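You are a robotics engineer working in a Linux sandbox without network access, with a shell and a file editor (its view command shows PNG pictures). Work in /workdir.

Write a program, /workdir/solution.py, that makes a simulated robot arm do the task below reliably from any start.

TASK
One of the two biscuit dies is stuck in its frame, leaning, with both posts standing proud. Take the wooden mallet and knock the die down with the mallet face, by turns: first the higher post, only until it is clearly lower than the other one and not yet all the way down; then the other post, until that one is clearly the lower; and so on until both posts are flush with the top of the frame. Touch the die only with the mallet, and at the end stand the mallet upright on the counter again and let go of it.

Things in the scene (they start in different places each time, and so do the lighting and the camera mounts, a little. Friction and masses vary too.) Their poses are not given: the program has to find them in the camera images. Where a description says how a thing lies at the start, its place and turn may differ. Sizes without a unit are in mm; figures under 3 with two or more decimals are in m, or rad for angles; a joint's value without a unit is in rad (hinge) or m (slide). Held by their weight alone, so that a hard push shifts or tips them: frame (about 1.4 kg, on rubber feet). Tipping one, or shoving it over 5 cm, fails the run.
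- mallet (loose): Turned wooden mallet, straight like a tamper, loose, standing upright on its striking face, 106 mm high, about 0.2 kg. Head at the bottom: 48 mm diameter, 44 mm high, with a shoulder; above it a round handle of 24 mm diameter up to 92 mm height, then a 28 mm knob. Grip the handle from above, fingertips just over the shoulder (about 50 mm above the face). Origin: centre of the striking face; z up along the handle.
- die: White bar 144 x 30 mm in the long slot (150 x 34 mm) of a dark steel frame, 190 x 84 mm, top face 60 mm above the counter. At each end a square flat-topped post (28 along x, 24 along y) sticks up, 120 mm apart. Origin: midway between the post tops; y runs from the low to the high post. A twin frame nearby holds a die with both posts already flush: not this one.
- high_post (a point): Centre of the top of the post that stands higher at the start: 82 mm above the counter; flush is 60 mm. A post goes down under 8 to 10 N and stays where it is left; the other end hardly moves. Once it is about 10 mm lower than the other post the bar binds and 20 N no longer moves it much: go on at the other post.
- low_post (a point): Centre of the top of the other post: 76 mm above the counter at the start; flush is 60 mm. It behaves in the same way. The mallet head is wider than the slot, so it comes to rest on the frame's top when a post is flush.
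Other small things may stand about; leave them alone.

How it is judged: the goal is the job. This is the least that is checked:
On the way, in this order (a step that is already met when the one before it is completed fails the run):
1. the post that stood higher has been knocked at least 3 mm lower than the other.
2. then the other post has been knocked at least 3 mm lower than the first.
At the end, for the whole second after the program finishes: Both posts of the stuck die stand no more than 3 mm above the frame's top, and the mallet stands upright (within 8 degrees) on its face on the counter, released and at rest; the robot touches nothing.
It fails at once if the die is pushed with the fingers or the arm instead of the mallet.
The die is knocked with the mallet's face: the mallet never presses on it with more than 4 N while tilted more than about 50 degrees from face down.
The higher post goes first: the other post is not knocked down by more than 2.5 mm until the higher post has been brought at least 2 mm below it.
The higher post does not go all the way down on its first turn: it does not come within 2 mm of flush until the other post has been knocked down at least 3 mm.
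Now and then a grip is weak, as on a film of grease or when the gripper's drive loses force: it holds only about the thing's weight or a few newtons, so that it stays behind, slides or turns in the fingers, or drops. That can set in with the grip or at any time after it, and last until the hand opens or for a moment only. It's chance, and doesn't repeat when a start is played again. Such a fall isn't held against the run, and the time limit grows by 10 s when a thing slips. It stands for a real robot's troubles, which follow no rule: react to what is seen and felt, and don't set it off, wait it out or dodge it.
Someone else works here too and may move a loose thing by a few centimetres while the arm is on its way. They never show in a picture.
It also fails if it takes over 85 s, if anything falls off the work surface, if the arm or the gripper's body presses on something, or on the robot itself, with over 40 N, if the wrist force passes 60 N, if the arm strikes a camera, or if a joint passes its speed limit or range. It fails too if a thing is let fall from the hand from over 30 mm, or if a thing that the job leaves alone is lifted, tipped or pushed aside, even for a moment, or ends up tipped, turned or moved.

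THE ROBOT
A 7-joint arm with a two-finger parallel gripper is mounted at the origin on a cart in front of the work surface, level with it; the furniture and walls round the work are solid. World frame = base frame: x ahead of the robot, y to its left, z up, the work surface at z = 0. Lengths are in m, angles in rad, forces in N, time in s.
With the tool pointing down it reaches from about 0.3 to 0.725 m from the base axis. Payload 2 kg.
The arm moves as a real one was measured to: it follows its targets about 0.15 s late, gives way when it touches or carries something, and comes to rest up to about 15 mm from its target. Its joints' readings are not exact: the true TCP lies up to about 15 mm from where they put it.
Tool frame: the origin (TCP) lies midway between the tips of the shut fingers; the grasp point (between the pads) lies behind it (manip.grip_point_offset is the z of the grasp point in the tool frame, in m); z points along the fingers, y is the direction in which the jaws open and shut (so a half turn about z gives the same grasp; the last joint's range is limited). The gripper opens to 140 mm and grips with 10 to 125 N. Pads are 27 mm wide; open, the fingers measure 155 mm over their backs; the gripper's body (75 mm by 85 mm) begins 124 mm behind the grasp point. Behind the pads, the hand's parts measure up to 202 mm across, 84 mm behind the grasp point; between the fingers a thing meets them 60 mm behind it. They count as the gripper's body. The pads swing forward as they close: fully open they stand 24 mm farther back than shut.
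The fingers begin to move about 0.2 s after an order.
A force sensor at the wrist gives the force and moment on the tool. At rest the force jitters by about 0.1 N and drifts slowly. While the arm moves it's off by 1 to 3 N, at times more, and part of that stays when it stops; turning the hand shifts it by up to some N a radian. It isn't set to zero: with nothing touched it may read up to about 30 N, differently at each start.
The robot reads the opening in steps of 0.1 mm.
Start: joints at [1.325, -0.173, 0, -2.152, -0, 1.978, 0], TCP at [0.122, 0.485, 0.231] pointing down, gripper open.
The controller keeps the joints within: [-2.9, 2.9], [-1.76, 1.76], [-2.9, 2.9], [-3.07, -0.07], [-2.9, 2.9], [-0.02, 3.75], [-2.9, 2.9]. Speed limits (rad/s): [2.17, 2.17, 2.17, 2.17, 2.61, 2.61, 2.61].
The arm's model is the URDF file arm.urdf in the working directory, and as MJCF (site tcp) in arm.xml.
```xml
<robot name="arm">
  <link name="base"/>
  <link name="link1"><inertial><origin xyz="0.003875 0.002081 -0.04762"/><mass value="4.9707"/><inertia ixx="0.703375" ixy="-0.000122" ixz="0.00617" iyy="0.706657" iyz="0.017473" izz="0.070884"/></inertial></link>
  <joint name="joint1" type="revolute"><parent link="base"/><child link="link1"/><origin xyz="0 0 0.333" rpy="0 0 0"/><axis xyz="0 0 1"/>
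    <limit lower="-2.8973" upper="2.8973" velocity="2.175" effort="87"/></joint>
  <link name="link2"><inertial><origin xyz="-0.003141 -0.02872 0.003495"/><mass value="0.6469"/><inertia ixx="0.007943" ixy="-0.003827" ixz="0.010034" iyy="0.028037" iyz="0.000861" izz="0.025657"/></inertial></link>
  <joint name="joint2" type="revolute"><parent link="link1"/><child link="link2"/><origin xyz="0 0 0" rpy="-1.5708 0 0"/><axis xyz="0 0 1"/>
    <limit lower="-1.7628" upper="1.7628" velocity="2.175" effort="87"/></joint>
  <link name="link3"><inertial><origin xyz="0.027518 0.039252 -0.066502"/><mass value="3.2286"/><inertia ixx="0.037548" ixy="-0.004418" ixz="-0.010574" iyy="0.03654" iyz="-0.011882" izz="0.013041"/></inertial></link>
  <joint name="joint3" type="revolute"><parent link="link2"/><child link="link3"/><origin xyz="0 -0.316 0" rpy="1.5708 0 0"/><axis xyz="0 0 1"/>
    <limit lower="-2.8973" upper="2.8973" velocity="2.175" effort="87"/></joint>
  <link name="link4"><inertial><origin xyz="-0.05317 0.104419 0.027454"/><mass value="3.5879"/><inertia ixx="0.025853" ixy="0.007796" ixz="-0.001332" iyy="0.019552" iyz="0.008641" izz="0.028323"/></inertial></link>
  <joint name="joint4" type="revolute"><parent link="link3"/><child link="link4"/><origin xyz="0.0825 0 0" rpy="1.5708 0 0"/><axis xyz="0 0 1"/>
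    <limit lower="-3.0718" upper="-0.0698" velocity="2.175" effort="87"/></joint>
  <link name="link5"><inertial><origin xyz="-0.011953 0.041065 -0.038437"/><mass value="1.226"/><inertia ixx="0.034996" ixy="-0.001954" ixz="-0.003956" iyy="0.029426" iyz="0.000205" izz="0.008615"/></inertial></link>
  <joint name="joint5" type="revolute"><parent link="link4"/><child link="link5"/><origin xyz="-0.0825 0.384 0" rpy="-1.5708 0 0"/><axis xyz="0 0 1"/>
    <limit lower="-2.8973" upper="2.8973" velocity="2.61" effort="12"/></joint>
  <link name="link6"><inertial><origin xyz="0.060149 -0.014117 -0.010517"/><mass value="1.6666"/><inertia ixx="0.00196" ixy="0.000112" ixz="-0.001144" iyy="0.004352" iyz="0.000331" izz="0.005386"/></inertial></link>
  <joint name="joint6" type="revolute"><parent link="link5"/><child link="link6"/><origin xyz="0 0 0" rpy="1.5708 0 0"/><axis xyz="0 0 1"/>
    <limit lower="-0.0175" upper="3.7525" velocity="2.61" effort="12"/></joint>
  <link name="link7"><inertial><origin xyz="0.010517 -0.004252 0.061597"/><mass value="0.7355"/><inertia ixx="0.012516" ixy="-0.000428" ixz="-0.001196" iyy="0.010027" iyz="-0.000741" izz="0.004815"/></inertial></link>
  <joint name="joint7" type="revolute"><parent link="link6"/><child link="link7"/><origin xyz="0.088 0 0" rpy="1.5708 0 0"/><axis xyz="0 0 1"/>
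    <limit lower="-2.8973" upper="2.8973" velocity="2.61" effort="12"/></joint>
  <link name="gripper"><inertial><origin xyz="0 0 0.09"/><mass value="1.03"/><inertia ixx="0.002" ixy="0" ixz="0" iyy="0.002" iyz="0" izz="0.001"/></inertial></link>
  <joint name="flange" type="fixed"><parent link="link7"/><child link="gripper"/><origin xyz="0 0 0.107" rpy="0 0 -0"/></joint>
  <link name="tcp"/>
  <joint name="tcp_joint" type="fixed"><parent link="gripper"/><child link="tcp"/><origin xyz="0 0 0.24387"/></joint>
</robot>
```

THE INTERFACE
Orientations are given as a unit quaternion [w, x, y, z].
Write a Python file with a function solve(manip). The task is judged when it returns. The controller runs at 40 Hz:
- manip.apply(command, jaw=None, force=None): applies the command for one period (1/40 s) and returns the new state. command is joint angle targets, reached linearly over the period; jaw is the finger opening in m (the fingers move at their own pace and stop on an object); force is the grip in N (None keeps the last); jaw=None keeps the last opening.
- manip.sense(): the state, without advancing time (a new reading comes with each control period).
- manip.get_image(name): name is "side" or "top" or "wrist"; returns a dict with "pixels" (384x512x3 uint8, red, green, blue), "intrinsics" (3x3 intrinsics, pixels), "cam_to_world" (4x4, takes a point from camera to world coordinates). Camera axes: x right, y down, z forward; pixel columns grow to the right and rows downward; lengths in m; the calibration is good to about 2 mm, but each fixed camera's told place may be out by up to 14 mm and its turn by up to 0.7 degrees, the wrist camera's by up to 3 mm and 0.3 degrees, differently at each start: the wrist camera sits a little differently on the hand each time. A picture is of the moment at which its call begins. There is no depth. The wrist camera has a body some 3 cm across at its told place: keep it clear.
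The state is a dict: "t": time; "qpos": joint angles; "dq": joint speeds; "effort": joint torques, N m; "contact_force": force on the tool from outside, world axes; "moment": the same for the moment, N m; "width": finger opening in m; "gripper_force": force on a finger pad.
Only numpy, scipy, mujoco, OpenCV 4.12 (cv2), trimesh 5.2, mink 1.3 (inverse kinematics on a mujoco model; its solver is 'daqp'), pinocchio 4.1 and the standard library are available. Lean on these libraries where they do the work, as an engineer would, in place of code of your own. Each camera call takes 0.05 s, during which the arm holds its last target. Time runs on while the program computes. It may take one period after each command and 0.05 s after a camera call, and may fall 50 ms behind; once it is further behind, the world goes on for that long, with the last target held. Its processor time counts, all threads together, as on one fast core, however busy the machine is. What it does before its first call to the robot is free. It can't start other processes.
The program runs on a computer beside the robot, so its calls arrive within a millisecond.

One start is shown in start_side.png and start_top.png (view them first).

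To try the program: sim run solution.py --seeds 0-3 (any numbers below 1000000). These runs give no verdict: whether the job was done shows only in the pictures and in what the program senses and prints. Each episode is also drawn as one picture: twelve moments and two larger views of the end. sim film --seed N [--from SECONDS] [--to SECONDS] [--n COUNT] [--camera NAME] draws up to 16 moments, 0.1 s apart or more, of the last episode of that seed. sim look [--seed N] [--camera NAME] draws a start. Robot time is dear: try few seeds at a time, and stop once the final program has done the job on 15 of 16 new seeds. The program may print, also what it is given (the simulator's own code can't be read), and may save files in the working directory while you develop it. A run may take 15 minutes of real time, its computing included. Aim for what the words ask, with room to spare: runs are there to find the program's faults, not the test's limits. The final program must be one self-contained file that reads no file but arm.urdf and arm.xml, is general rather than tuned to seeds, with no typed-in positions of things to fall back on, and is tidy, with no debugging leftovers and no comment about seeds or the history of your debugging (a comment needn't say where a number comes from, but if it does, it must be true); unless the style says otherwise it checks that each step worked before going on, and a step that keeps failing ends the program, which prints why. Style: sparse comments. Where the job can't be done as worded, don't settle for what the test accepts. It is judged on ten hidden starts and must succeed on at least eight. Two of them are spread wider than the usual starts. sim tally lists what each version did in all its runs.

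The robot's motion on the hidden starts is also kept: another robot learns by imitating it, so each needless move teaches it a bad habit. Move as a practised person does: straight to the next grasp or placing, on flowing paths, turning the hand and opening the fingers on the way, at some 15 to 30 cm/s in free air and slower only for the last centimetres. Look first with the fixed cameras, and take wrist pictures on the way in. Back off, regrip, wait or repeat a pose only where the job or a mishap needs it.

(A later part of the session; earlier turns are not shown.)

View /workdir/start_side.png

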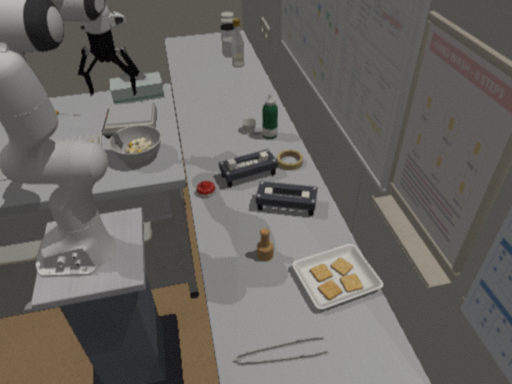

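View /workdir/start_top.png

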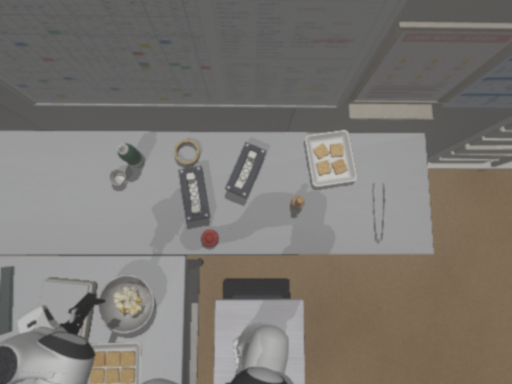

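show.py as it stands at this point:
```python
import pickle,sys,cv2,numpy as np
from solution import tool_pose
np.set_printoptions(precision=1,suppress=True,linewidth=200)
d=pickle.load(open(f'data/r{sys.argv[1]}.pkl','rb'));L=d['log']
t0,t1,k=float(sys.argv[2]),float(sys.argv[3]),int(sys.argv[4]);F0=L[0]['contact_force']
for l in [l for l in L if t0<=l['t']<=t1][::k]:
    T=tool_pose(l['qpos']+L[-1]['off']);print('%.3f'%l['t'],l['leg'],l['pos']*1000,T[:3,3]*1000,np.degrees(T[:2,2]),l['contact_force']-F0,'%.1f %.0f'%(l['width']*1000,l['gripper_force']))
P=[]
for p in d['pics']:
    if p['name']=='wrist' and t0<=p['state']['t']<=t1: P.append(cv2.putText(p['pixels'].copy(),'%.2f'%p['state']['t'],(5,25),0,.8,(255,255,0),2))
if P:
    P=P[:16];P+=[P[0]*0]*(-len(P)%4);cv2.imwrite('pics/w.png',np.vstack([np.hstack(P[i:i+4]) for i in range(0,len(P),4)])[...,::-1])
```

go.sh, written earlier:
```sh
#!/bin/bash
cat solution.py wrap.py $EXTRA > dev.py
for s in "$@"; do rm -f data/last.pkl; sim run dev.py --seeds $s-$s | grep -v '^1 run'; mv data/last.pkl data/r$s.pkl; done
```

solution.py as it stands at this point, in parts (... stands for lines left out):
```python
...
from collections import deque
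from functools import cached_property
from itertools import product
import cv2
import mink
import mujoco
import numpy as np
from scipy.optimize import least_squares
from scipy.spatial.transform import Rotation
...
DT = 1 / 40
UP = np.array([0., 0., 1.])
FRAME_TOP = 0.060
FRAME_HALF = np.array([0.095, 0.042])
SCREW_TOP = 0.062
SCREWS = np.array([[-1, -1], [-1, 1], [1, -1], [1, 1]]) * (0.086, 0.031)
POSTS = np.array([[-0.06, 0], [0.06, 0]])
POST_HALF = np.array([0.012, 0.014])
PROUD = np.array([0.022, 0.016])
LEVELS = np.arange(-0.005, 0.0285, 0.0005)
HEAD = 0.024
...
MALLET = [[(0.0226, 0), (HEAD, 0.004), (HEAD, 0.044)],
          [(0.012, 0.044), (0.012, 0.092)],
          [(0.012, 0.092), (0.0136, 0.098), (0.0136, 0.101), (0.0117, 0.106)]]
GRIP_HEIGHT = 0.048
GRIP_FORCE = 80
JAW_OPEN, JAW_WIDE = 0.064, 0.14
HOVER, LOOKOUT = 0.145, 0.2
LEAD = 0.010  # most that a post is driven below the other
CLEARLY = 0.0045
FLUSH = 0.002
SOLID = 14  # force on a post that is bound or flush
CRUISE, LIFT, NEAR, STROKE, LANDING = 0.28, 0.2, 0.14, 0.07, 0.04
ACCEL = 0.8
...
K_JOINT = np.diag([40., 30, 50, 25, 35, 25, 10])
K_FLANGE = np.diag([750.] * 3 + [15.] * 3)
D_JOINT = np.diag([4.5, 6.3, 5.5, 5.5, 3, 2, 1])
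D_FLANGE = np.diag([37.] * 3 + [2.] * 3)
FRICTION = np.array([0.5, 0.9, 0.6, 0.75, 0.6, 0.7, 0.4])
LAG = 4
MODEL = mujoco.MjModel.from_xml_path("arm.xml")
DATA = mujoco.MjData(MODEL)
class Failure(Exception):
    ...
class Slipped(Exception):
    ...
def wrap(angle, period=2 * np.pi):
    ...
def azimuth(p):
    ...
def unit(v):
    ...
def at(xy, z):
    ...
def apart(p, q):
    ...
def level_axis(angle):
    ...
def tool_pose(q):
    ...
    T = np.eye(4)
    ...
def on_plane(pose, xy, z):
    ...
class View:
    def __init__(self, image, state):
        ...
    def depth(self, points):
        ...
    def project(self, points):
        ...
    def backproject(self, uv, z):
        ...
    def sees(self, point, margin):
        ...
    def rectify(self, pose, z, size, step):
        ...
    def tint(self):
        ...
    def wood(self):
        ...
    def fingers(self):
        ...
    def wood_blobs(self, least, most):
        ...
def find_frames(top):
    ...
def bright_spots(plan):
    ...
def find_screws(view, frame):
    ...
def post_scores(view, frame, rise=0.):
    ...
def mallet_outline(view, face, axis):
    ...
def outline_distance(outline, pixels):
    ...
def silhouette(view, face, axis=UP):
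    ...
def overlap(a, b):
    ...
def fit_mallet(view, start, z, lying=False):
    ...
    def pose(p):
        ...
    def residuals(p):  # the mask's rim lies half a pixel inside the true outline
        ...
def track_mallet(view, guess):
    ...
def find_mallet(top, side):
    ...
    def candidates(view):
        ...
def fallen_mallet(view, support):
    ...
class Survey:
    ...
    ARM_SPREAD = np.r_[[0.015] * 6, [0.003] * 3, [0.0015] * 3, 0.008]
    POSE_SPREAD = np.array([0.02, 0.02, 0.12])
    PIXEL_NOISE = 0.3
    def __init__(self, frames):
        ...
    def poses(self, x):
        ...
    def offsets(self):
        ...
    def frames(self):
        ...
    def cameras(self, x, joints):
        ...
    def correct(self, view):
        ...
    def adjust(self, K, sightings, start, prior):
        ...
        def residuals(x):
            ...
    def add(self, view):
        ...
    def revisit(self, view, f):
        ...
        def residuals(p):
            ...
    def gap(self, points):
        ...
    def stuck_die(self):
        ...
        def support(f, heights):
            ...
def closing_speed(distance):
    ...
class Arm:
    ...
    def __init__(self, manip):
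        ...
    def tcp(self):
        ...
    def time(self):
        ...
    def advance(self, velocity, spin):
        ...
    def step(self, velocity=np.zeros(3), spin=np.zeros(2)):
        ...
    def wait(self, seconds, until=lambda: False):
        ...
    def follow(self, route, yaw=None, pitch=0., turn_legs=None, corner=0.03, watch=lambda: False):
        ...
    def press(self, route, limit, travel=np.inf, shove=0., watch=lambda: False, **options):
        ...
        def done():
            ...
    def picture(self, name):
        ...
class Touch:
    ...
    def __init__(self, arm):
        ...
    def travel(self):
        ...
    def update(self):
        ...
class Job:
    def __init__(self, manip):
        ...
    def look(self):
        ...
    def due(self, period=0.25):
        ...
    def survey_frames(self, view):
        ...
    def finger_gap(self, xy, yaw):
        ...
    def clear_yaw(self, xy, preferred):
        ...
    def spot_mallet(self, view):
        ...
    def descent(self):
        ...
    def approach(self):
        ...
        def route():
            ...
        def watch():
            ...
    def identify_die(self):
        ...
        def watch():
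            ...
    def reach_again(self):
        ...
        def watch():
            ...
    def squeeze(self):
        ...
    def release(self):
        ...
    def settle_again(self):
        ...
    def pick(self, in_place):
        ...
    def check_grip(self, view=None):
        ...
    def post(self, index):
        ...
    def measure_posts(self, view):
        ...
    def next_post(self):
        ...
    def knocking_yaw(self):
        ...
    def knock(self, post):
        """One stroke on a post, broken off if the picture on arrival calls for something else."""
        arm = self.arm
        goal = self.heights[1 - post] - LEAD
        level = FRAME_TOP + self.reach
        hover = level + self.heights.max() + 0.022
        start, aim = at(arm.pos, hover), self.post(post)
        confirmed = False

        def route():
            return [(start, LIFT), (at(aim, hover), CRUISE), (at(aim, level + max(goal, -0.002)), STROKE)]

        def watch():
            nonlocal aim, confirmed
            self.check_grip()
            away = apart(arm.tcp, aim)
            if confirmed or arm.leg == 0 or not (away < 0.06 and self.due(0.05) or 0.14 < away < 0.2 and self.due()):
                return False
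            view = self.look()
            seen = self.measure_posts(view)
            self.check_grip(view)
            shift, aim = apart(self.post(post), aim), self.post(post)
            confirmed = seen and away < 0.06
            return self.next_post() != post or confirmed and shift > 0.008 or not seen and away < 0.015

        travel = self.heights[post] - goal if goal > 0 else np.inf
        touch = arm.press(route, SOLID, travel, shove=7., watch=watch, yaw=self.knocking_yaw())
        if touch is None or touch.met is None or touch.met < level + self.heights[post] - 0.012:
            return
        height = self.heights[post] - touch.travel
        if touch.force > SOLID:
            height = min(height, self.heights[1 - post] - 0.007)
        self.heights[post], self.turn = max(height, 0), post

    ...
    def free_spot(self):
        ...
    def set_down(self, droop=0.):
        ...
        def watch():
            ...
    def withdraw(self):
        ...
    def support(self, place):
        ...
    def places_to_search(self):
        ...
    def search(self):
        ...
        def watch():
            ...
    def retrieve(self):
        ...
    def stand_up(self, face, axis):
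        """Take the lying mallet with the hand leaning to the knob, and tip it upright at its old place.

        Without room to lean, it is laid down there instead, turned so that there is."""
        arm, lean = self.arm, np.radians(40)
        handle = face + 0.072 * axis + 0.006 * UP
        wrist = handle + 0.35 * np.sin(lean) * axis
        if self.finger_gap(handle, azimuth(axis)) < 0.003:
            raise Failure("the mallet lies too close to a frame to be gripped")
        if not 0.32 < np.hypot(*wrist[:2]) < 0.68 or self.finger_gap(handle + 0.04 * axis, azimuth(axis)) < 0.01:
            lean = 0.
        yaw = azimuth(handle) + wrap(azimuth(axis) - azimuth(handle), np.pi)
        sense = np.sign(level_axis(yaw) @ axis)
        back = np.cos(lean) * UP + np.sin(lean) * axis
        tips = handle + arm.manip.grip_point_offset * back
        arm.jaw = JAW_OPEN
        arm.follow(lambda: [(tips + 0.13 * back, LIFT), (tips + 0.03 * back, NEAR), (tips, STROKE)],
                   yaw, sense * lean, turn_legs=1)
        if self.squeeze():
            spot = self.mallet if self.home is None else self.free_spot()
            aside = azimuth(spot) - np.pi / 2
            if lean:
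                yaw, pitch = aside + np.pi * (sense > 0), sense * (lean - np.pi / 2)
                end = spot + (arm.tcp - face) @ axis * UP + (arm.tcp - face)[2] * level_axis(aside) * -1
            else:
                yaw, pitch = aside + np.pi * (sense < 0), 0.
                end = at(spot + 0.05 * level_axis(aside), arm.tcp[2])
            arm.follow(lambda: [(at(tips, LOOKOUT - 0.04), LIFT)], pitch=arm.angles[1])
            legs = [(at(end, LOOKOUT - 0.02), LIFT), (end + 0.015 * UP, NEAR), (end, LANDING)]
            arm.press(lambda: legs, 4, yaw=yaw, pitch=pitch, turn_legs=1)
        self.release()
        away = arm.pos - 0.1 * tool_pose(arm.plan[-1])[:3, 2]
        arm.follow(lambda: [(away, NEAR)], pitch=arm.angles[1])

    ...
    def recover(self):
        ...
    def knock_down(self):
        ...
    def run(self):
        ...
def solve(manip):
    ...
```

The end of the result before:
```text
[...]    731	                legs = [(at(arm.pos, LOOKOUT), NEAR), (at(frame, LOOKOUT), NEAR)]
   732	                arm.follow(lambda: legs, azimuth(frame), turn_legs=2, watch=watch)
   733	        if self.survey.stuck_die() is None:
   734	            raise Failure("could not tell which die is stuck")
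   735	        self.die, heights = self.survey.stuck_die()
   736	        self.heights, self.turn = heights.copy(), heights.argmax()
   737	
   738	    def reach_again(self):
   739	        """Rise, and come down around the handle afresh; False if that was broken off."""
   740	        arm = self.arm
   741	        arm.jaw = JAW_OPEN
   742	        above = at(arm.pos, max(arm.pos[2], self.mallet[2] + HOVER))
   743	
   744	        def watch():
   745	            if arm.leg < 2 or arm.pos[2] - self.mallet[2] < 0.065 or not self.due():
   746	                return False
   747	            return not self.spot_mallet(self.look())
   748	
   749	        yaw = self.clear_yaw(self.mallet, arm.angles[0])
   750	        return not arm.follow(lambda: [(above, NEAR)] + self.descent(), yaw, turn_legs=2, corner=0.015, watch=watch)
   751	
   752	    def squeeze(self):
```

```bash
cd /workdir && python - <<'E'
import pickle,numpy as np
for s in (13,10):
    d=pickle.load(open(f'data/r{s}.pkl','rb'));L=d['log']
    t=[l['t'] for l in L if l['gripper_force']>30][0]
    print(s,t,L[-1]['t'])
E
python show.py 13 5 9 2
```

```text
13 4.7167 19.3667
10 4.4 14.925
5.017 0 [596.2 -89.7  85.4] [597.1 -90.   53.6] [ 0.2 -0.2] [ 0.2 -0.  -3.6] 25.5 14
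5.067 0 [596.2 -89.7  92.9] [597.7 -90.3  59.9] [ 0.2 -0.3] [-0.7 -1.  -3. ] 25.9 8
5.117 0 [596.2 -89.7  98.4] [598.2 -90.8  68.8] [ 0.2 -0.3] [ 0.9 -0.1 -2. ] 25.9 7
5.167 0 [596.2 -89.7 101.9] [598.8 -91.2  78.9] [ 0.3 -0.3] [2.2 0.7 1.2] 25.9 6
5.217 0 [596.2 -89.7 103.4] [599.  -91.5  88.6] [ 0.3 -0.4] [1.1 0.1 0.5] 25.9 5
5.267 0 [596.2 -89.7 102.9] [598.9 -91.6  96.4] [ 0.3 -0.4] [1.3 1.4 1.8] 25.9 5
5.317 0 [596.2 -89.7 100.4] [598.8 -91.6 101.8] [ 0.4 -0.4] [0.9 0.9 4.3] 23.2 4
5.367 0 [596.2 -89.7  96.9] [599.2 -91.7 105.6] [ 0.5 -0.4] [ 2.1 -0.7  3.3] 11.4 0
5.417 0 [596.2 -89.7  95.4] [598.9 -91.7 107. ] [ 0.5 -0.4] [0.3 0.5 1.9] 0.4 0
5.467 0 [596.2 -89.7  95.9] [598.  -91.6 105.5] [ 0.3 -0.4] [1.1 1.1 1.4] 0.0 0
5.517 0 [596.2 -89.7  98.4] [598.  -91.6 105. ] [ 0.3 -0.4] [-0.5  1.1 10. ] 0.0 5
5.567 0 [596.2 -89.7 102.9] [597.9 -91.5 105. ] [ 0.3 -0.4] [ 0.5 -0.1 11.8] 3.9 6
5.617 0 [596.2 -89.7 109.4] [598.  -91.6 105.2] [ 0.3 -0.4] [-0.3 -1.2  7.1] 16.0 3
5.667 0 [596.2 -89.7 117.9] [598.  -91.6 105.7] [ 0.3 -0.4] [1.4 0.1 0.4] 28.6 0
5.717 0 [596.2 -89.7 127.9] [596.8 -91.4 106.3] [ 0.2 -0.4] [ 1.   0.3 -0.9] 41.1 0
5.767 0 [596.2 -89.7 137.9] [595.4 -91.2 108.3] [-0.  -0.3] [ 0.9  0.5 -2.5] 53.6 0
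5.817 0 [596.2 -89.7 147.9] [594.7 -91.1 112.8] [-0.2 -0.3] [-0.2  1.2 -2. ] 63.3 0
5.867 0 [596.2 -89.7 157.9] [594.7 -91.2 120. ] [-0.2 -0.3] [ 0.3  0.7 -1.1] 63.9 0
5.917 0 [596.2 -89.7 167.8] [595.2 -91.3 129.5] [-0.2 -0.3] [ 0.7  0.7 -0.5] 64.1 0
5.967 0 [596.2 -89.7 176.6] [595.8 -91.5 140.2] [-0.2 -0.3] [1.2 0.9 1.2] 64.1 0
6.017 0 [596.2 -89.7 184.1] [596.1 -91.6 151.4] [-0.2 -0.3] [0.6 1.4 0.8] 64.1 0
6.067 0 [596.2 -89.7 190.1] [596.2 -91.7 162.2] [-0.1 -0.4] [1.6 0.7 1.1] 64.1 0
6.117 0 [596.2 -89.7 194.9] [596.1 -91.7 172.1] [-0.1 -0.4] [1.9 0.8 0.8] 68.1 0
6.167 0 [596.2 -89.7 197.8] [595.8 -91.7 180.5] [-0.1 -0.4] [1.5 1.4 1.7] 80.2 0
6.217 1 [596.2 -89.7 199. ] [595.5 -91.7 187.3] [-0.1 -0.4] [ 1.1 -0.2  3. ] 92.6 0
6.267 1 [596.2 -89.7 199.6] [595.2 -91.7 192.2] [-0.1 -0.4] [1.5 0.8 2. ] 105.1 0
6.317 1 [596.2 -89.7 199.8] [595.  -91.6 195.3] [-0.1 -0.4] [0.5 0.6 1.4] 117.6 0
6.367 1 [596.2 -89.7 199.9] [594.9 -91.7 196.9] [-0.1 -0.4] [0.8 0.1 1.5] 130.1 0
6.417 1 [596.2 -89.7 199.9] [595.  -91.6 197.4] [-0.1 -0.4] [0.8 0.5 1.2] 139.4 0
6.467 1 [596.2 -89.7 199.9] [595.  -91.7 197.5] [-0.1 -0.4] [0.8 0.4 0.2] 140.0 0
6.517 1 [596.2 -89.7 199.9] [595.1 -91.7 197.5] [-0.1 -0.4] [ 1.   0.5 -0.2] 140.0 0
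6.567 1 [596.2 -89.7 199.9] [595.2 -91.7 197.7] [-0.1 -0.4] [ 1.3  0.4 -0.1] 140.0 0
6.617 1 [596.2 -89.7 199.9] [595.5 -91.7 198. ] [-0.1 -0.4] [ 0.7  0.7 -0.3] 140.0 0
6.717 1 [596.2 -89.7 199.9] [595.9 -91.7 199. ] [-0.  -0.4] [ 0.4  0.  -0.3] 140.0 0
6.767 1 [596.2 -89.7 199.9] [596.  -91.5 199.4] [ 0.  -0.4] [0.3 0.5 0. ] 140.0 0
6.817 1 [596.2 -89.7 199.9] [596.  -91.4 199.8] [ 0.  -0.3] [ 0.6 -0.1  0. ] 140.0 0
6.867 1 [596.2 -89.7 199.9] [596.1 -91.2 200. ] [ 0.  -0.3] [ 0.4 -0.1  0.1] 140.0 0
6.917 1 [596.2 -89.7 199.9] [596.1 -90.9 200.1] [ 0.  -0.2] [ 0.4  0.1 -0.1] 140.0 0
7.017 1 [597.2 -90.  196.9] [596.  -90.4 200.1] [ 0.  -0.1] [0.9 0.2 0.3] 140.0 0
7.067 1 [597.6 -90.1 192.4] [596.  -90.2 200.1] [ 0.  -0.1] [ 0.9 -0.   0.2] 140.0 0
7.117 1 [597.9 -90.3 185.9] [596.  -89.9 200. ] [ 0.  -0.1] [1.  0.2 0.6] 140.0 0
7.167 1 [598.3 -90.4 177.4] [595.8 -89.7 199. ] [-0.1  0. ] [0.5 0.7 1.8] 140.0 0
7.217 1 [598.7 -90.5 167. ] [595.6 -89.4 195.9] [-0.2  0.1] [0.7 1.  2.1] 136.0 0
7.267 1 [599.3 -90.7 157. ] [595.7 -89.3 190. ] [-0.3  0.1] [0.1 0.3 2.1] 123.9 0
7.317 1 [599.8 -90.9 148.4] [595.9 -89.2 181.3] [-0.3  0.1] [ 0.  -0.1  1.1] 111.5 0
7.367 2 [600.  -91.  144.8] [596.2 -89.3 171. ] [-0.4  0.1] [ 0.4 -0.   1. ] 98.9 0
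7.467 2 [599.9 -90.7 127.3] [597.5 -89.7 149.5] [-0.4  0.2] [ 0.6 -0.6  0.3] 73.9 0
7.517 2 [599.9 -90.7 120.3] [597.9 -89.9 140.1] [-0.5  0.2] [ 0.8  0.1 -0.7] 64.6 0
7.567 2 [599.9 -90.7 113.3] [598.3 -90.  132.7] [-0.5  0.2] [ 0.2 -0.1 -0.3] 64.1 0
7.617 2 [599.9 -90.7 106.3] [598.6 -90.1 126.7] [-0.4  0.2] [ 0.4 -0.5  0.4] 64.1 0
7.667 2 [599.9 -90.6  99.3] [598.9 -90.  121.1] [-0.4  0.2] [0.7 0.3 1.2] 64.1 0
7.717 2 [599.9 -90.6  95.8] [598.9 -90.1 115.4] [-0.3  0.2] [1.3 0.5 1. ] 64.1 0
7.817 2 [600.3 -90.4  78.8] [598.7 -90.  102.5] [-0.3  0.1] [1.1 1.1 0.3] 64.1 0
7.867 3 [600.3 -90.4  73.9] [598.3 -89.9  95.6] [-0.3  0.2] [0.5 1.3 0.6] 64.1 0
7.917 3 [600.4 -90.3  69.4] [598.3 -90.   88.9] [-0.3  0.1] [ 1.8 -0.   0.3] 64.1 0
7.967 3 [600.4 -90.3  64.9] [598.5 -90.   82.5] [-0.3  0.1] [ 0.7 -0.4 -0.3] 64.1 0
8.017 3 [600.4 -90.3  60.4] [598.7 -90.1  76.6] [-0.3  0.1] [ 1.4 -0.  -0.1] 64.1 0
8.067 3 [600.4 -90.3  55.9] [599.  -90.   71.4] [-0.2  0.1] [ 0.6 -0.  -0.1] 64.1 0
8.117 3 [600.4 -90.3  51.8] [599.2 -90.1  66.7] [-0.2  0.1] [ 0.4  0.1 -0. ] 64.1 0
8.167 3 [600.4 -90.3  49.5] [599.4 -90.   62.2] [-0.2  0.1] [ 1.5  0.4 -0. ] 64.1 0
8.217 3 [600.4 -90.3  48.7] [599.6 -90.   57.8] [-0.2  0.1] [ 1.   0.4 -0.5] 64.1 0
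8.267 3 [600.4 -90.3  48.4] [599.8 -90.   53.9] [-0.2  0.1] [ 0.8  0.4 -0. ] 64.1 0
8.317 3 [600.4 -90.3  48.4] [599.9 -89.9  51. ] [-0.1  0.1] [ 1.2  0.6 -0.3] 64.1 0
8.367 3 [600.4 -90.3  48.4] [600.1 -89.8  49.3] [-0.1  0.1] [ 0.8  0.4 -0.9] 64.1 0
8.417 3 [600.4 -90.3  48.4] [600.2 -89.8  48.7] [-0.1  0.1] [ 1.3  0.3 -0.4] 64.1 0
8.467 3 [600.4 -90.3  48.4] [600.4 -89.8  48.7] [-0.1  0.1] [1.2 0.5 0.3] 64.1 0
8.517 3 [600.4 -90.3  48.4] [600.6 -89.8  48.8] [-0.   0.1] [1.1 0.4 0.2] 64.1 0
8.567 3 [600.4 -90.3  48.4] [600.7 -89.8  48.8] [-0.   0.1] [1.4 0.4 0.3] 54.1 0
8.617 3 [600.4 -90.3  48.4] [600.7 -89.8  48.8] [-0.   0.1] [1.2 0.3 0.2] 41.7 0
8.667 3 [600.4 -90.3  48.4] [600.7 -89.8  48.7] [-0.   0.1] [1.4 0.2 0.2] 29.2 0
8.767 0 [600.4 -90.3  51.4] [601.1 -89.9  48.9] [0.  0.1] [ 0.7 -0.5  2.8] 23.8 78
8.817 0 [600.4 -90.3  55.9] [601.1 -89.9  48.9] [0.  0.1] [ 0.3 -0.5  2.4] 23.8 78
8.867 0 [600.4 -90.3  62.4] [601.1 -89.9  49. ] [0.1 0.1] [ 0.6  0.  -1.4] 23.8 78
8.917 0 [600.4 -90.3  70.9] [601.4 -89.9  49.6] [0.1 0.1] [ 0.6  0.4 -3.4] 23.8 78
8.967 0 [600.4 -90.3  80.9] [601.6 -89.9  51.7] [0.2 0.1] [-0.6  0.4 -4.3] 23.8 78
```

```bash
cd /workdir && python show.py 13 4.4 5.1 1;  python show.py 10 4.2 6 1
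```

```text
4.417 14 [596.2 -89.7  48.4] [595.9 -89.1  48.7] [-0.   0.1] [ 1.1 -0.  -0.2] 64.1 0
4.442 14 [596.2 -89.7  48.4] [596.  -89.1  48.6] [-0.   0.1] [1.3 0.  0.2] 64.1 0
4.467 14 [596.2 -89.7  48.4] [596.  -89.2  48.6] [-0.   0.1] [ 1.  -0.1  0.2] 64.1 0
4.492 14 [596.2 -89.7  48.4] [596.1 -89.2  48.6] [-0.  0.] [1.2 0.4 0.5] 64.1 0
4.517 14 [596.2 -89.7  48.4] [596.1 -89.2  48.6] [-0.  0.] [1.2 0.3 0.2] 64.1 0
4.542 14 [596.2 -89.7  48.4] [596.1 -89.3  48.6] [-0.  0.] [0.8 0.4 0.5] 64.1 0
4.567 14 [596.2 -89.7  48.4] [596.1 -89.4  48.6] [-0.  0.] [1.1 0.5 0.7] 60.0 0
4.592 14 [596.2 -89.7  48.4] [596.1 -89.4  48.6] [-0.  0.] [1.  0.5 0.4] 54.1 0
4.617 14 [596.2 -89.7  48.4] [596.1 -89.5  48.6] [-0.  0.] [0.9 0.6 0.1] 47.9 0
4.642 14 [596.2 -89.7  48.4] [596.1 -89.5  48.6] [-0.  0.] [0.8 0.5 0.1] 41.7 0
4.667 14 [596.2 -89.7  48.4] [596.1 -89.6  48.6] [-0. -0.] [ 0.8  0.3 -0. ] 35.4 0
4.692 14 [596.2 -89.7  48.4] [596.1 -89.6  48.6] [-0. -0.] [0.8 0.4 0.3] 29.2 0
4.717 14 [596.2 -89.7  48.4] [596.1 -89.7  48.6] [-0. -0.] [-1.7 -0.8  8.1] 24.4 70
4.792 0 [596.2 -89.7  51.4] [596.3 -90.   48.8] [ 0. -0.] [0.1 0.4 2.5] 23.8 78
4.817 0 [596.2 -89.7  53.4] [596.3 -90.   48.8] [ 0. -0.] [0.4 0.2 2.2] 23.8 78
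4.842 0 [596.2 -89.7  55.9] [596.4 -90.   48.8] [ 0. -0.] [0.1 0.3 2.2] 23.8 78
4.867 0 [596.2 -89.7  58.9] [596.4 -90.   48.8] [ 0. -0.] [0.5 0.6 1.5] 23.8 78
4.892 0 [596.2 -89.7  62.4] [596.4 -90.   48.9] [ 0.  -0.1] [ 1.1  0.3 -1.7] 23.8 78
4.917 0 [596.2 -89.7  66.4] [596.5 -90.   49.1] [ 0.1 -0.1] [ 0.7  0.2 -2.5] 23.8 78
4.942 0 [596.2 -89.7  70.9] [596.7 -90.   49.5] [ 0.1 -0.1] [ 0.6  0.  -3.3] 23.8 78
4.967 0 [596.2 -89.7  75.9] [596.9 -90.   50.3] [ 0.1 -0.1] [ 0.7  0.2 -3.4] 23.8 78
4.992 0 [596.2 -89.7  80.9] [597.  -90.   51.6] [ 0.2 -0.2] [-0.   0.2 -3.6] 24.8 32
5.017 0 [596.2 -89.7  85.4] [597.1 -90.   53.6] [ 0.2 -0.2] [ 0.2 -0.  -3.6] 25.5 14
5.042 0 [596.2 -89.7  89.4] [597.3 -90.2  56.3] [ 0.2 -0.2] [-0.3  0.1 -3.1] 25.8 9
5.067 0 [596.2 -89.7  92.9] [597.7 -90.3  59.9] [ 0.2 -0.3] [-0.7 -1.  -3. ] 25.9 8
5.092 0 [596.2 -89.7  95.9] [597.9 -90.6  64.1] [ 0.2 -0.3] [ 1.  -1.2 -2. ] 25.9 7
4.200 14 [439.4 -47.3  48.4] [439.6 -47.3  49. ] [-0.  -0.1] [ 0.1  0.1 -0.2] 64.1 0
4.225 14 [439.4 -47.3  48.4] [439.5 -47.4  49. ] [-0.1 -0.1] [ 0.1  0.3 -0. ] 64.1 0
4.250 14 [439.4 -47.3  48.4] [439.6 -47.5  49. ] [-0.  -0.1] [ 0.1  0.3 -0.2] 60.0 0
4.275 14 [439.4 -47.3  48.4] [439.5 -47.5  49. ] [-0.1 -0.1] [ 0.3  0.4 -0.1] 54.1 0
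4.300 14 [439.4 -47.3  48.4] [439.5 -47.5  48.9] [-0.1 -0.1] [0.1 0.4 0. ] 47.9 0
4.325 14 [439.4 -47.3  48.4] [439.4 -47.5  48.8] [-0.1 -0.1] [0.1 0.3 0. ] 41.7 0
4.350 14 [439.4 -47.3  48.4] [439.4 -47.5  48.8] [-0.1 -0.1] [ 0.2  0.4 -0.3] 35.4 0
4.375 14 [439.4 -47.3  48.4] [439.3 -47.5  48.7] [-0.1 -0.1] [ 0.3  0.5 -0.2] 29.2 0
4.400 14 [439.4 -47.3  48.4] [439.3 -47.5  48.7] [-0.  -0.1] [-1.6  1.8  8.6] 24.4 71
4.475 0 [439.4 -47.3  51.4] [439.7 -47.5  48.9] [ 0.  -0.1] [-0.2  0.6  2.2] 23.8 78
4.500 0 [439.4 -47.3  53.4] [439.7 -47.5  48.9] [ 0.  -0.1] [-0.6  0.6  2.2] 23.8 78
4.525 0 [439.4 -47.3  55.9] [439.7 -47.5  48.9] [ 0.  -0.1] [-0.4  0.6  2.1] 23.8 78
4.550 0 [439.4 -47.3  58.9] [439.8 -47.5  48.9] [ 0.  -0.1] [-0.1  0.4  1.3] 23.8 78
4.575 0 [439.4 -47.3  62.4] [439.9 -47.5  49.1] [ 0.  -0.1] [-0.8 -0.4 -2.8] 23.8 78
4.600 0 [439.4 -47.3  66.4] [440.  -47.5  49.3] [ 0.1 -0.1] [ 1.1 -0.7 -3.5] 23.8 78
4.625 0 [439.4 -47.3  70.9] [440.1 -47.5  49.9] [ 0.1 -0.1] [ 0.7 -0.1 -3.6] 23.8 78
4.650 0 [439.4 -47.3  75.9] [440.1 -47.6  50.8] [ 0.1 -0.1] [ 0.  -0.9 -3.7] 23.8 76
4.675 0 [439.4 -47.3  80.9] [440.  -47.6  52.2] [ 0.1 -0.1] [-0.3 -0.1 -4.5] 24.5 43
4.700 0 [439.4 -47.3  85.4] [439.9 -47.5  54.2] [ 0.1 -0.1] [-0.5 -0.6 -5.1] 24.8 37
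4.725 0 [439.4 -47.3  89.4] [439.8 -47.5  56.9] [ 0.1 -0.1] [ 0.  -0.1 -5.3] 24.9 34
4.750 0 [439.4 -47.3  92.9] [439.7 -47.6  60.3] [ 0.1 -0.1] [-0.1  0.3 -4.5] 24.9 33
4.775 0 [439.4 -47.3  95.9] [439.8 -47.6  64.2] [ 0.1 -0.1] [-0.5  1.1 -4.3] 24.9 33
4.800 0 [439.4 -47.3  98.4] [439.9 -47.6  68.6] [ 0.1 -0.1] [-0.1 -0.3 -2.7] 24.9 33
4.825 0 [439.4 -47.3 100.4] [440.1 -47.6  73.3] [ 0.1 -0.1] [ 1.1  0.4 -2.2] 24.9 33
4.850 0 [439.4 -47.3 101.9] [440.3 -47.7  78. ] [ 0.1 -0.1] [ 0.9  0.  -1.6] 24.9 33
4.875 0 [439.4 -47.3 102.9] [440.4 -47.7  82.7] [ 0.1 -0.1] [ 0.3  1.5 -1.6] 24.9 33
4.900 0 [439.4 -47.3 103.4] [440.6 -47.7  87.1] [ 0.2 -0.1] [-0.5  0.9 -1.2] 24.9 33
4.925 0 [439.4 -47.3 103.4] [440.7 -47.8  91.1] [ 0.2 -0.1] [ 0.6  1.  -0.3] 24.9 33
4.950 0 [439.4 -47.3 102.9] [440.7 -47.7  94.5] [ 0.2 -0.1] [ 0.6  0.7 -0.7] 24.9 33
4.975 0 [439.4 -47.3 101.9] [440.7 -47.8  97.4] [ 0.2 -0.1] [ 0.3  0.7 -0.6] 24.9 33
5.000 0 [439.4 -47.3 100.4] [440.6 -47.7  99.5] [ 0.2 -0.1] [ 0.1 -0.1 -0.1] 24.9 33
5.025 0 [439.4 -47.3  98.4] [440.4 -47.7 101.1] [ 0.2 -0.1] [-0.3 -0.5 -0.3] 24.9 33
5.050 0 [439.4 -47.3  95.9] [440.2 -47.7 102. ] [ 0.2 -0.1] [ 0.2 -0.1 -0.5] 24.9 33
5.075 0 [439.4 -47.3  92.9] [439.9 -47.7 102.4] [ 0.2 -0.1] [-0.3  0.1 -1.2] 24.9 33
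5.100 0 [439.4 -47.3  89.4] [439.8 -47.7 102.4] [ 0.2 -0.1] [ 0.2  0.2 -1.9] 24.9 33
5.125 0 [439.4 -47.3  85.9] [439.5 -47.6 101.9] [ 0.1 -0.1] [-0.2  0.1 -1.4] 24.9 33
5.150 0 [439.4 -47.3  82.4] [439.  -47.6 101. ] [ 0.  -0.1] [-1.  -0.4 -0.6] 24.9 33
5.175 0 [439.4 -47.3  79.3] [438.5 -47.5  99.5] [-0.1 -0.1] [-0.3  0.4 -0.6] 24.9 33
5.200 0 [439.4 -47.3  76.5] [438.2 -47.5  97.4] [-0.2 -0.1] [-0.5  0.5 -0.7] 24.9 33
5.225 0 [439.4 -47.3  74. ] [437.9 -47.5  94.8] [-0.2 -0.1] [-0.2 -0.3 -0.5] 24.9 33
5.250 0 [439.4 -47.3  72.1] [437.6 -47.4  91.7] [-0.2 -0.1] [-0.2  0.3 -1.3] 24.9 33
5.275 0 [439.4 -47.3  70.6] [437.3 -47.4  88.3] [-0.3 -0.1] [ 0.4 -0.1 -2. ] 24.9 33
5.300 1 [439.4 -47.3  69.6] [437.1 -47.4  84.8] [-0.3 -0.1] [ 0.6 -0.7 -1.9] 24.9 33
5.325 1 [439.4 -47.3  68.6] [436.9 -47.3  81.2] [-0.3 -0.1] [ 0.7 -0.1 -2.7] 24.9 33
5.350 1 [439.4 -47.3  67.6] [436.8 -47.3  77.9] [-0.3 -0.1] [ 0.2 -0.  -3.7] 24.9 33
5.375 1 [439.4 -47.3  66.6] [436.7 -47.3  74.9] [-0.4 -0.1] [ 0.4  0.5 -4.2] 24.9 33
5.400 1 [439.4 -47.3  65.6] [436.7 -47.3  72.2] [-0.4 -0.1] [ 0.8  0.1 -4. ] 24.9 33
5.425 1 [439.4 -47.3  64.6] [436.8 -47.3  70.1] [-0.4 -0.1] [ 0.1 -0.1 -4.6] 24.9 33
5.450 1 [439.4 -47.3  63.6] [436.9 -47.3  68.4] [-0.4 -0.1] [ 0.1 -0.1 -4.1] 24.9 33
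5.475 1 [439.4 -47.3  62.6] [437.1 -47.4  67.1] [-0.4 -0.1] [ 0.1 -0.1 -3.5] 24.9 33
5.500 1 [439.4 -47.3  61.6] [437.4 -47.4  66.1] [-0.3 -0.1] [ 0.2  0.3 -3.2] 24.9 33
5.525 1 [439.4 -47.3  60.6] [437.7 -47.4  65.3] [-0.3 -0.1] [ 0.   0.4 -2.9] 24.9 33
5.550 1 [439.4 -47.3  59.6] [438.  -47.5  64.7] [-0.3 -0.1] [-0.4  0.  -2.8] 24.9 33
5.575 1 [439.4 -47.3  58.6] [438.3 -47.5  64.1] [-0.3 -0.1] [-0.1  0.4 -2.1] 24.9 33
5.600 1 [439.4 -47.3  57.6] [438.6 -47.5  63.6] [-0.2 -0.1] [ 0.   0.4 -1.8] 24.9 33
5.625 1 [439.4 -47.3  56.6] [438.9 -47.6  63. ] [-0.2 -0.1] [-0.4  0.2 -2.2] 24.9 33
5.650 1 [439.4 -47.3  55.6] [439.1 -47.6  62.3] [-0.2 -0.1] [-0.1  0.1 -1.9] 24.9 33
5.675 1 [439.4 -47.3  54.6] [439.3 -47.6  61.6] [-0.1 -0.1] [-0.3  0.1 -2.3] 24.9 33
5.700 1 [439.4 -47.3  53.6] [439.3 -47.6  60.8] [-0.1 -0.1] [ 0.1  0.2 -2.1] 24.9 33
5.725 1 [439.4 -47.3  52.6] [439.4 -47.6  60. ] [-0.1 -0.1] [ 0.4 -0.2 -2.3] 24.9 33
5.750 1 [439.4 -47.3  51.6] [439.4 -47.6  59.1] [-0.1 -0.1] [ 0.   0.  -2.3] 24.9 33
5.775 1 [439.4 -47.3  50.6] [439.4 -47.6  58.1] [-0.1 -0.1] [ 0.2  0.4 -2.1] 24.9 33
5.800 1 [439.4 -47.3  49.7] [439.3 -47.6  57.1] [-0.1 -0.1] [-0.2  0.  -2.4] 24.9 33
5.825 1 [439.4 -47.3  49.1] [439.3 -47.6  56. ] [-0.  -0.1] [-0.1 -0.5 -2.6] 24.9 33
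5.850 1 [439.4 -47.3  48.7] [439.3 -47.6  55. ] [-0.  -0.1] [ 0.5 -0.1 -2.7] 24.9 33
5.875 1 [439.4 -47.3  48.4] [439.2 -47.6  53.9] [-0.  -0.1] [ 0.2  0.5 -2.5] 24.9 33
5.900 1 [439.4 -47.3  48.2] [439.1 -47.6  52.8] [-0.  -0.1] [ 0.2  0.9 -2.5] 24.9 33
5.925 1 [439.4 -47.3  48.2] [439.1 -47.6  51.8] [-0.  -0.1] [ 0.3  0.4 -2.3] 24.9 33
5.950 1 [439.4 -47.3  48.2] [439.  -47.5  50.8] [-0.  -0.1] [ 0.4  0.4 -2.8] 24.9 33
5.975 1 [439.4 -47.3  48.2] [439.1 -47.5  50. ] [-0.  -0.1] [ 0.2  0.3 -3. ] 24.9 33
6.000 1 [439.4 -47.3  48.2] [439.  -47.5  49.3] [-0.  -0.1] [-0.   0.5 -2.6] 24.9 33
```

```bash
cd /workdir && cat surro.py; python - <<'E'
import pickle,numpy as np
from solution import tool_pose
d=pickle.load(open('data/r13.pkl','rb'))
p=[p for p in d['pics'] if p['name']=='wrist'][0]
print(np.round(np.linalg.inv(tool_pose(p['state']['qpos']))@p['cam_to_world'],3), p['intrinsics'])
for n in d['pics'][:2]: print(n['name'],np.round(n['cam_to_world'][:3,3],3))
E
grep -n grip_point_offset *.py | head
```

```bash
cd /workdir && python - <<'E'
exec(open('ed.py').read())
rep("""        start, aim = at(arm.pos, hover), self.post(post)
        confirmed = False

        def route():
            return [(start, LIFT), (at(aim, hover), CRUISE), (at(aim, level + max(goal, -0.002)), STROKE)]
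""","""        rise = [(at(arm.pos, hover), LIFT)]
        if arm.pos[2] < FRAME_TOP:  # ease off the counter, to feel whether the grip holds
            rise.insert(0, (arm.pos + 0.02 * UP, 0.09))
        aim, confirmed = self.post(post), False

        def route():
            return rise + [(at(aim, hover), CRUISE), (at(aim, level + max(goal, -0.002)), STROKE)]
""")
rep("if confirmed or arm.leg == 0 or not (away","if confirmed or arm.leg < len(rise) or not (away")
rep(" * level_axis(aside) * -1"," * level_axis(aside)")
save()
E
./go.sh 15
```

```text
import pickle,numpy as np,mujoco
from collections import deque
KQ=np.array([40,30,50,25,35,25,10.]);KD=np.array([4,6,5,5,3,2,1.]);KX=np.array([750]*3+[15]*3);KXD=np.array([37]*3+[2]*3)
class Arm:
    def __init__(s,q0,fr,visc=np.zeros(7),bias=np.zeros(7)):
        s.m=mujoco.MjModel.from_xml_path('arm.xml');s.m.opt.timestep=.0025;s.m.opt.gravity[:]=0;s.m.opt.integrator=3
        s.m.dof_frictionloss[:]=fr;s.m.dof_damping[:]=visc+KD;s.m.dof_solimp[:,:2]=.9999;s.m.dof_solref[:,0]=.005
        s.d=mujoco.MjData(s.m);s.d.qpos[:]=q0;mujoco.mj_forward(s.m,s.d);s.buf=deque([np.array(q0)]*30);s.last=np.array(q0);s.bias=bias;s.J=np.zeros((6,7))
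    def apply(s,c):
        for i in range(10):
            s.buf.append(s.last+(c-s.last)*(i+1)/10);e=s.buf.popleft()-s.d.qpos;J=s.J
            mujoco.mj_jac(s.m,s.d,J[:3],J[3:],s.d.xpos[-1],s.m.nbody-1)
            s.d.qfrc_applied[:]=KQ*e+J.T@(KX*(J@e)-KXD*(J@s.d.qvel))+s.bias
            mujoco.mj_step(s.m,s.d)
        s.last=np.array(c);return s.d.qpos.copy()
if __name__=='__main__':
    from scipy.optimize import least_squares
    np.set_printoptions(precision=3,suppress=True,linewidth=200)
    L=pickle.load(open('data/p1.pkl','rb'))['log']
    t=np.array([l['t'] for l in L]);q=np.array([l['qpos'] for l in L]);c=np.array([l['cmd'] for l in L])
    tt=np.arange(t[0],t[-1]+1e-6,.025);cc=c[np.searchsorted(t,tt+1e-6)-1];ix=np.round((t-t[0])*40).astype(int)
    def f(x):
        a=Arm(q[0],abs(x[:7]),abs(x[7:14]),x[14:]);return np.r_[((np.array([a.apply(k) for k in cc])[ix]-q)*1000).ravel(),x[7:]*3]
    r=least_squares(f,np.r_[1,1,.8,1,.7,.7,.4,np.ones(7)*.2,np.ones(7)*.01],diff_step=.02,max_nfev=25)
    print(r.x.reshape(3,7),r.fun[:-14].reshape(-1,7).std(0))
[[-0.001  0.973  0.232 -0.076]
 [-1.    -0.001  0.001 -0.01 ]
 [ 0.002 -0.232  0.973 -0.225]
 [ 0.     0.     0.     1.   ]] [[291.55311963   0.         256.7382568 ]
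 [  0.         291.55311963 190.44630402]
 [  0.           0.           1.        ]]
top [0.342 0.01  1.383]
side [ 0.31  -0.946  0.973]
dev.py:968:        tips = handle + arm.manip.grip_point_offset * back
dev.py:1041:    def __init__(s, m): s.m=m; s.log=[]; s.pics=[]; s.grip_point_offset=m.grip_point_offset
probe0.py:10:        print(s, manip.grip_point_offset, dir(manip))
solution.py:964:        tips = handle + arm.manip.grip_point_offset * back
work.py:972:        tips = handle + arm.manip.grip_point_offset * back
wrap.py:6:    def __init__(s, m): s.m=m; s.log=[]; s.pics=[]; s.grip_point_offset=m.grip_point_offset
```

```text
seed 15: ran (17.69 s, 0.12 s of it while the program computed)
  peaks (forces smoothed over 0.04 s; joint_speed as a share of its limit): {'wrist_N': 5.92, 'joint_speed': 0.28}
  printed:
    survey [ 0.0111 -0.0012 -0.0059  0.0263  0.0016 -0.0225] 0.0151 [27.1224 45.5385 38.5179 31.4066] (1, array([0.022, 0.016])) True
    grip 4.3417 (0.023711000000000003, 77.69276067650935) [0.0004 0.0002 0.049 ]
    posts 4.94 None [0.022 0.016]
    gone 35
    SLIP 4.9417 0.023711000000000003 77.8419527249207 True
    down 6.4667 3.4589490074954377e-06 6.312344441797309
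    grip 7.4417 (0.023711000000000003, 77.71208353398833) [0.0016 0.0002 0.0496]
    posts 8.04 None [0.022 0.016]
    gone 43
    SLIP 8.0417 0.023711000000000003 77.82620848913211 True
    down 9.5667 -1.7596381076873113e-05 8.74636670812648
    grip 10.5667 (0.023711000000000003, 77.73559835193737) [ 0.0026 -0.0002  0.0501]
    posts 11.17 None [0.022 0.016]
    gone 51
    SLIP 11.1667 0.023580000000000004 77.8872166932706 True
    down 12.6917 -3.941023187531423e-05 9.61484741669176
    grip 13.7417 (0.023711000000000003, 77.76204908557702) [ 0.0028 -0.0001  0.0501]
    posts 14.34 None [0.022 0.016]
    gone 42
    SLIP 14.3417 0.023580000000000004 77.89453901845263 True
    down 15.8667 -4.6051849283329505e-05 11.634112461058475
    Stopped: the mallet keeps slipping
seed 15 drawn, picture: /workdir/pics/film_39_15.png
```

```bash
cd /workdir && cat > t14.py <<'E'
import pickle,sys,cv2,numpy as np
import solution as S
d=pickle.load(open(f'data/r{sys.argv[1]}.pkl','rb'))
P=[p for p in d['pics'] if p['name']=='wrist' and p['state']['gripper_force']>30][:int(sys.argv[2])]
out=[]
for i,p in enumerate(P):
    v=S.View(p,p['state'])
    if i==0:
        T=S.tool_pose(p['state']['qpos']);held=v.wood&S.silhouette(v,T[:3,3]-[0,0,.048]);hp=cv2.erode(np.uint8(held),np.ones((3,3),np.uint8))>0
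        x,y,w,h=cv2.boundingRect(np.uint8(hp));x-=30;y-=30;w+=60;h+=60
    t=sum(v.tint);im=np.clip(p['pixels']*1.5,0,255).astype(np.uint8);a=im.copy();a[hp]=a[hp]//2+np.uint8([0,100,0]);a[hp&(t<.12)]=(255,0,0)
    print(p['state']['t'],hp.sum(),np.percentile(t[hp],[0,1,5,50]).round(3),(hp&(t<.12)).sum())
    out.append(np.vstack([cv2.resize(k[y:y+h,x:x+w],None,fx=3,fy=3,interpolation=0) for k in (im,a)]))
cv2.imwrite('pics/w.png',np.hstack(out)[...,::-1])
E
python t14.py 15 4
```

View /workdir/pics/w.png

```text
4.2917 2873 [0.221 0.235 0.25  0.387] 0
4.8917 2873 [0.068 0.115 0.239 0.382] 36
7.3917 2873 [0.176 0.235 0.25  0.386] 0
7.9917 2873 [0.068 0.112 0.239 0.383] 46
```

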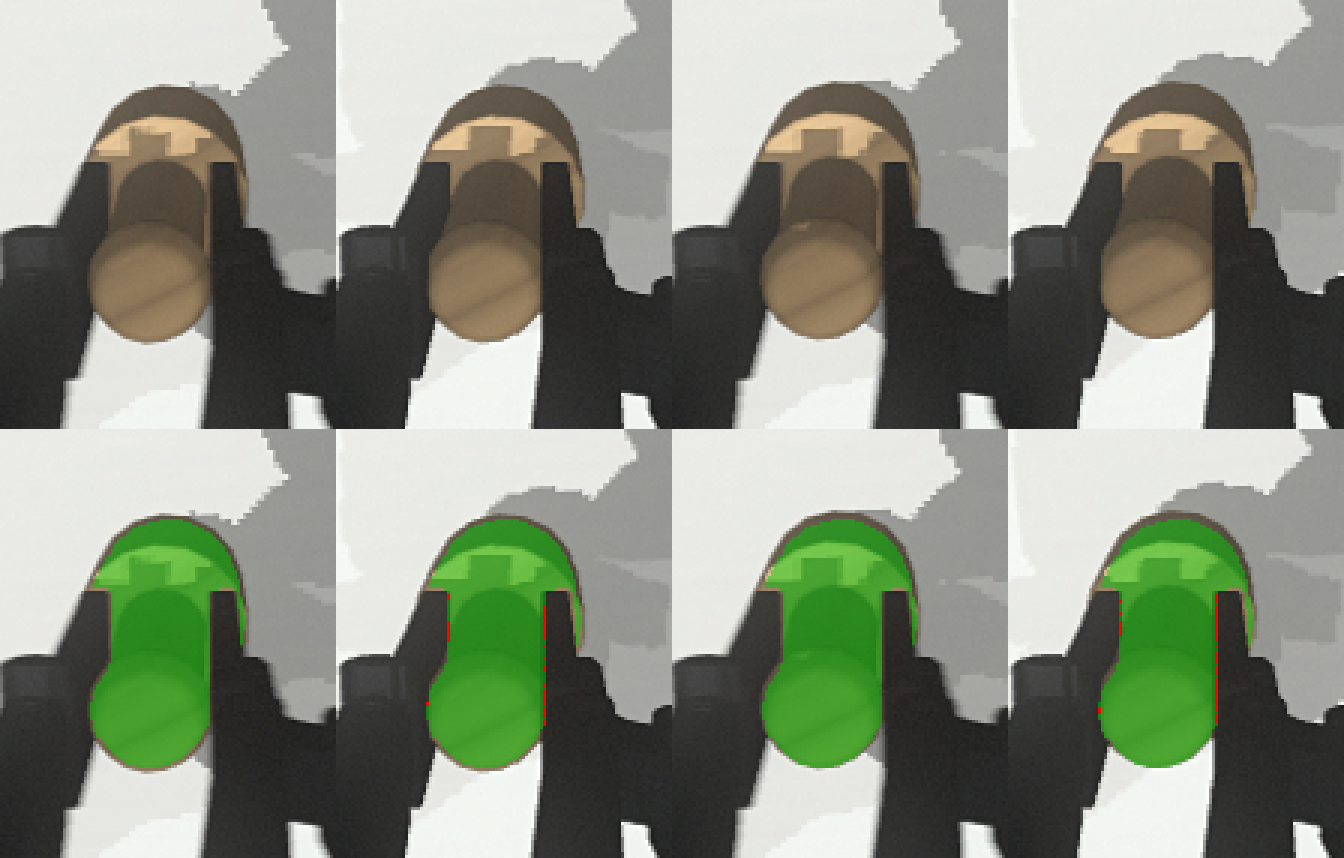

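```bash
cd /workdir && cat > t15.py <<'E'
import pickle,sys,cv2,numpy as np
import solution as S
for s in range(int(sys.argv[1]),int(sys.argv[2])+1):
    d=pickle.load(open(f'data/r{s}.pkl','rb'))
    P=[p for p in d['pics'] if p['name']=='wrist'];prev=0;res=[];sens=None
    for p in P:
        f=p['state']['gripper_force']
        if f>30:
            v=S.View(p,p['state']);T=S.tool_pose(p['state']['qpos'])
            if prev<=30:
                face=T[:3,3]-[0,0,.048];held=v.wood&S.silhouette(v,face)
                H=[cv2.erode(np.uint8(held),np.ones((k,k),np.uint8))>0 for k in (3,5)]
                g=face+.065*S.UP;x=T[:3,0]
                sens=[(H[1]&~S.silhouette(v,face-dz*S.UP)).sum() for dz in (.003,.006,.01)]
                for a in np.radians([-8,-4,4,8]):
                    ax=np.cos(a)*S.UP+np.sin(a)*x;sens.append((H[1]&~S.silhouette(v,g-.065*ax,ax)).sum())
            else:
                t=sum(v.tint);res.append([(h&(t<.1)).sum() for h in H]+[t[H[1]].min()*100])
        prev=f
    if res: print(s,np.max(res,0)[:2],np.min(res,0)[2].round(),np.array(sens))
E
python t15.py 0 15
```

```text
0 [0. 0.] 39.0 [  0  12  67 249  22   0   3]
1 [0. 0.] 35.0 [  0   0  59 200  12   0   2]
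2 [0. 0.] 33.0 [  0  19  91 224   9   0   0]
3 [0. 0.] 42.0 [  0   2  56 262  29   0   2]
4 [0. 0.] 36.0 [  0   3  57 221  14   0   1]
5 [0. 0.] 35.0 [  0   5  53 217  13   0   1]
6 [0. 0.] 34.0 [  0   3  51 264  41   0   3]
7 [0. 0.] 48.0 [  0   7  78 219   5   0   0]
8 [0. 0.] 46.0 [  0   0  61 242  17   0   0]
9 [0. 0.] 23.0 [  0  19  86 197   8   0   4]
10 [0. 0.] 42.0 [  0   0  40 245  39   0   2]
11 [12.  0.] 40.0 [  0  14  77 226  11   0   3]
12 [0. 0.] 37.0 [  0   0  32 254  47   0   1]
13 [0. 0.] 38.0 [  0  23  88 200  10   0   3]
14 [13.  4.] 8.0 [  0  17  91 212   7   0   5]
15 [30.  3.] 9.0 [  0   0   0 192  37   0   7]
```

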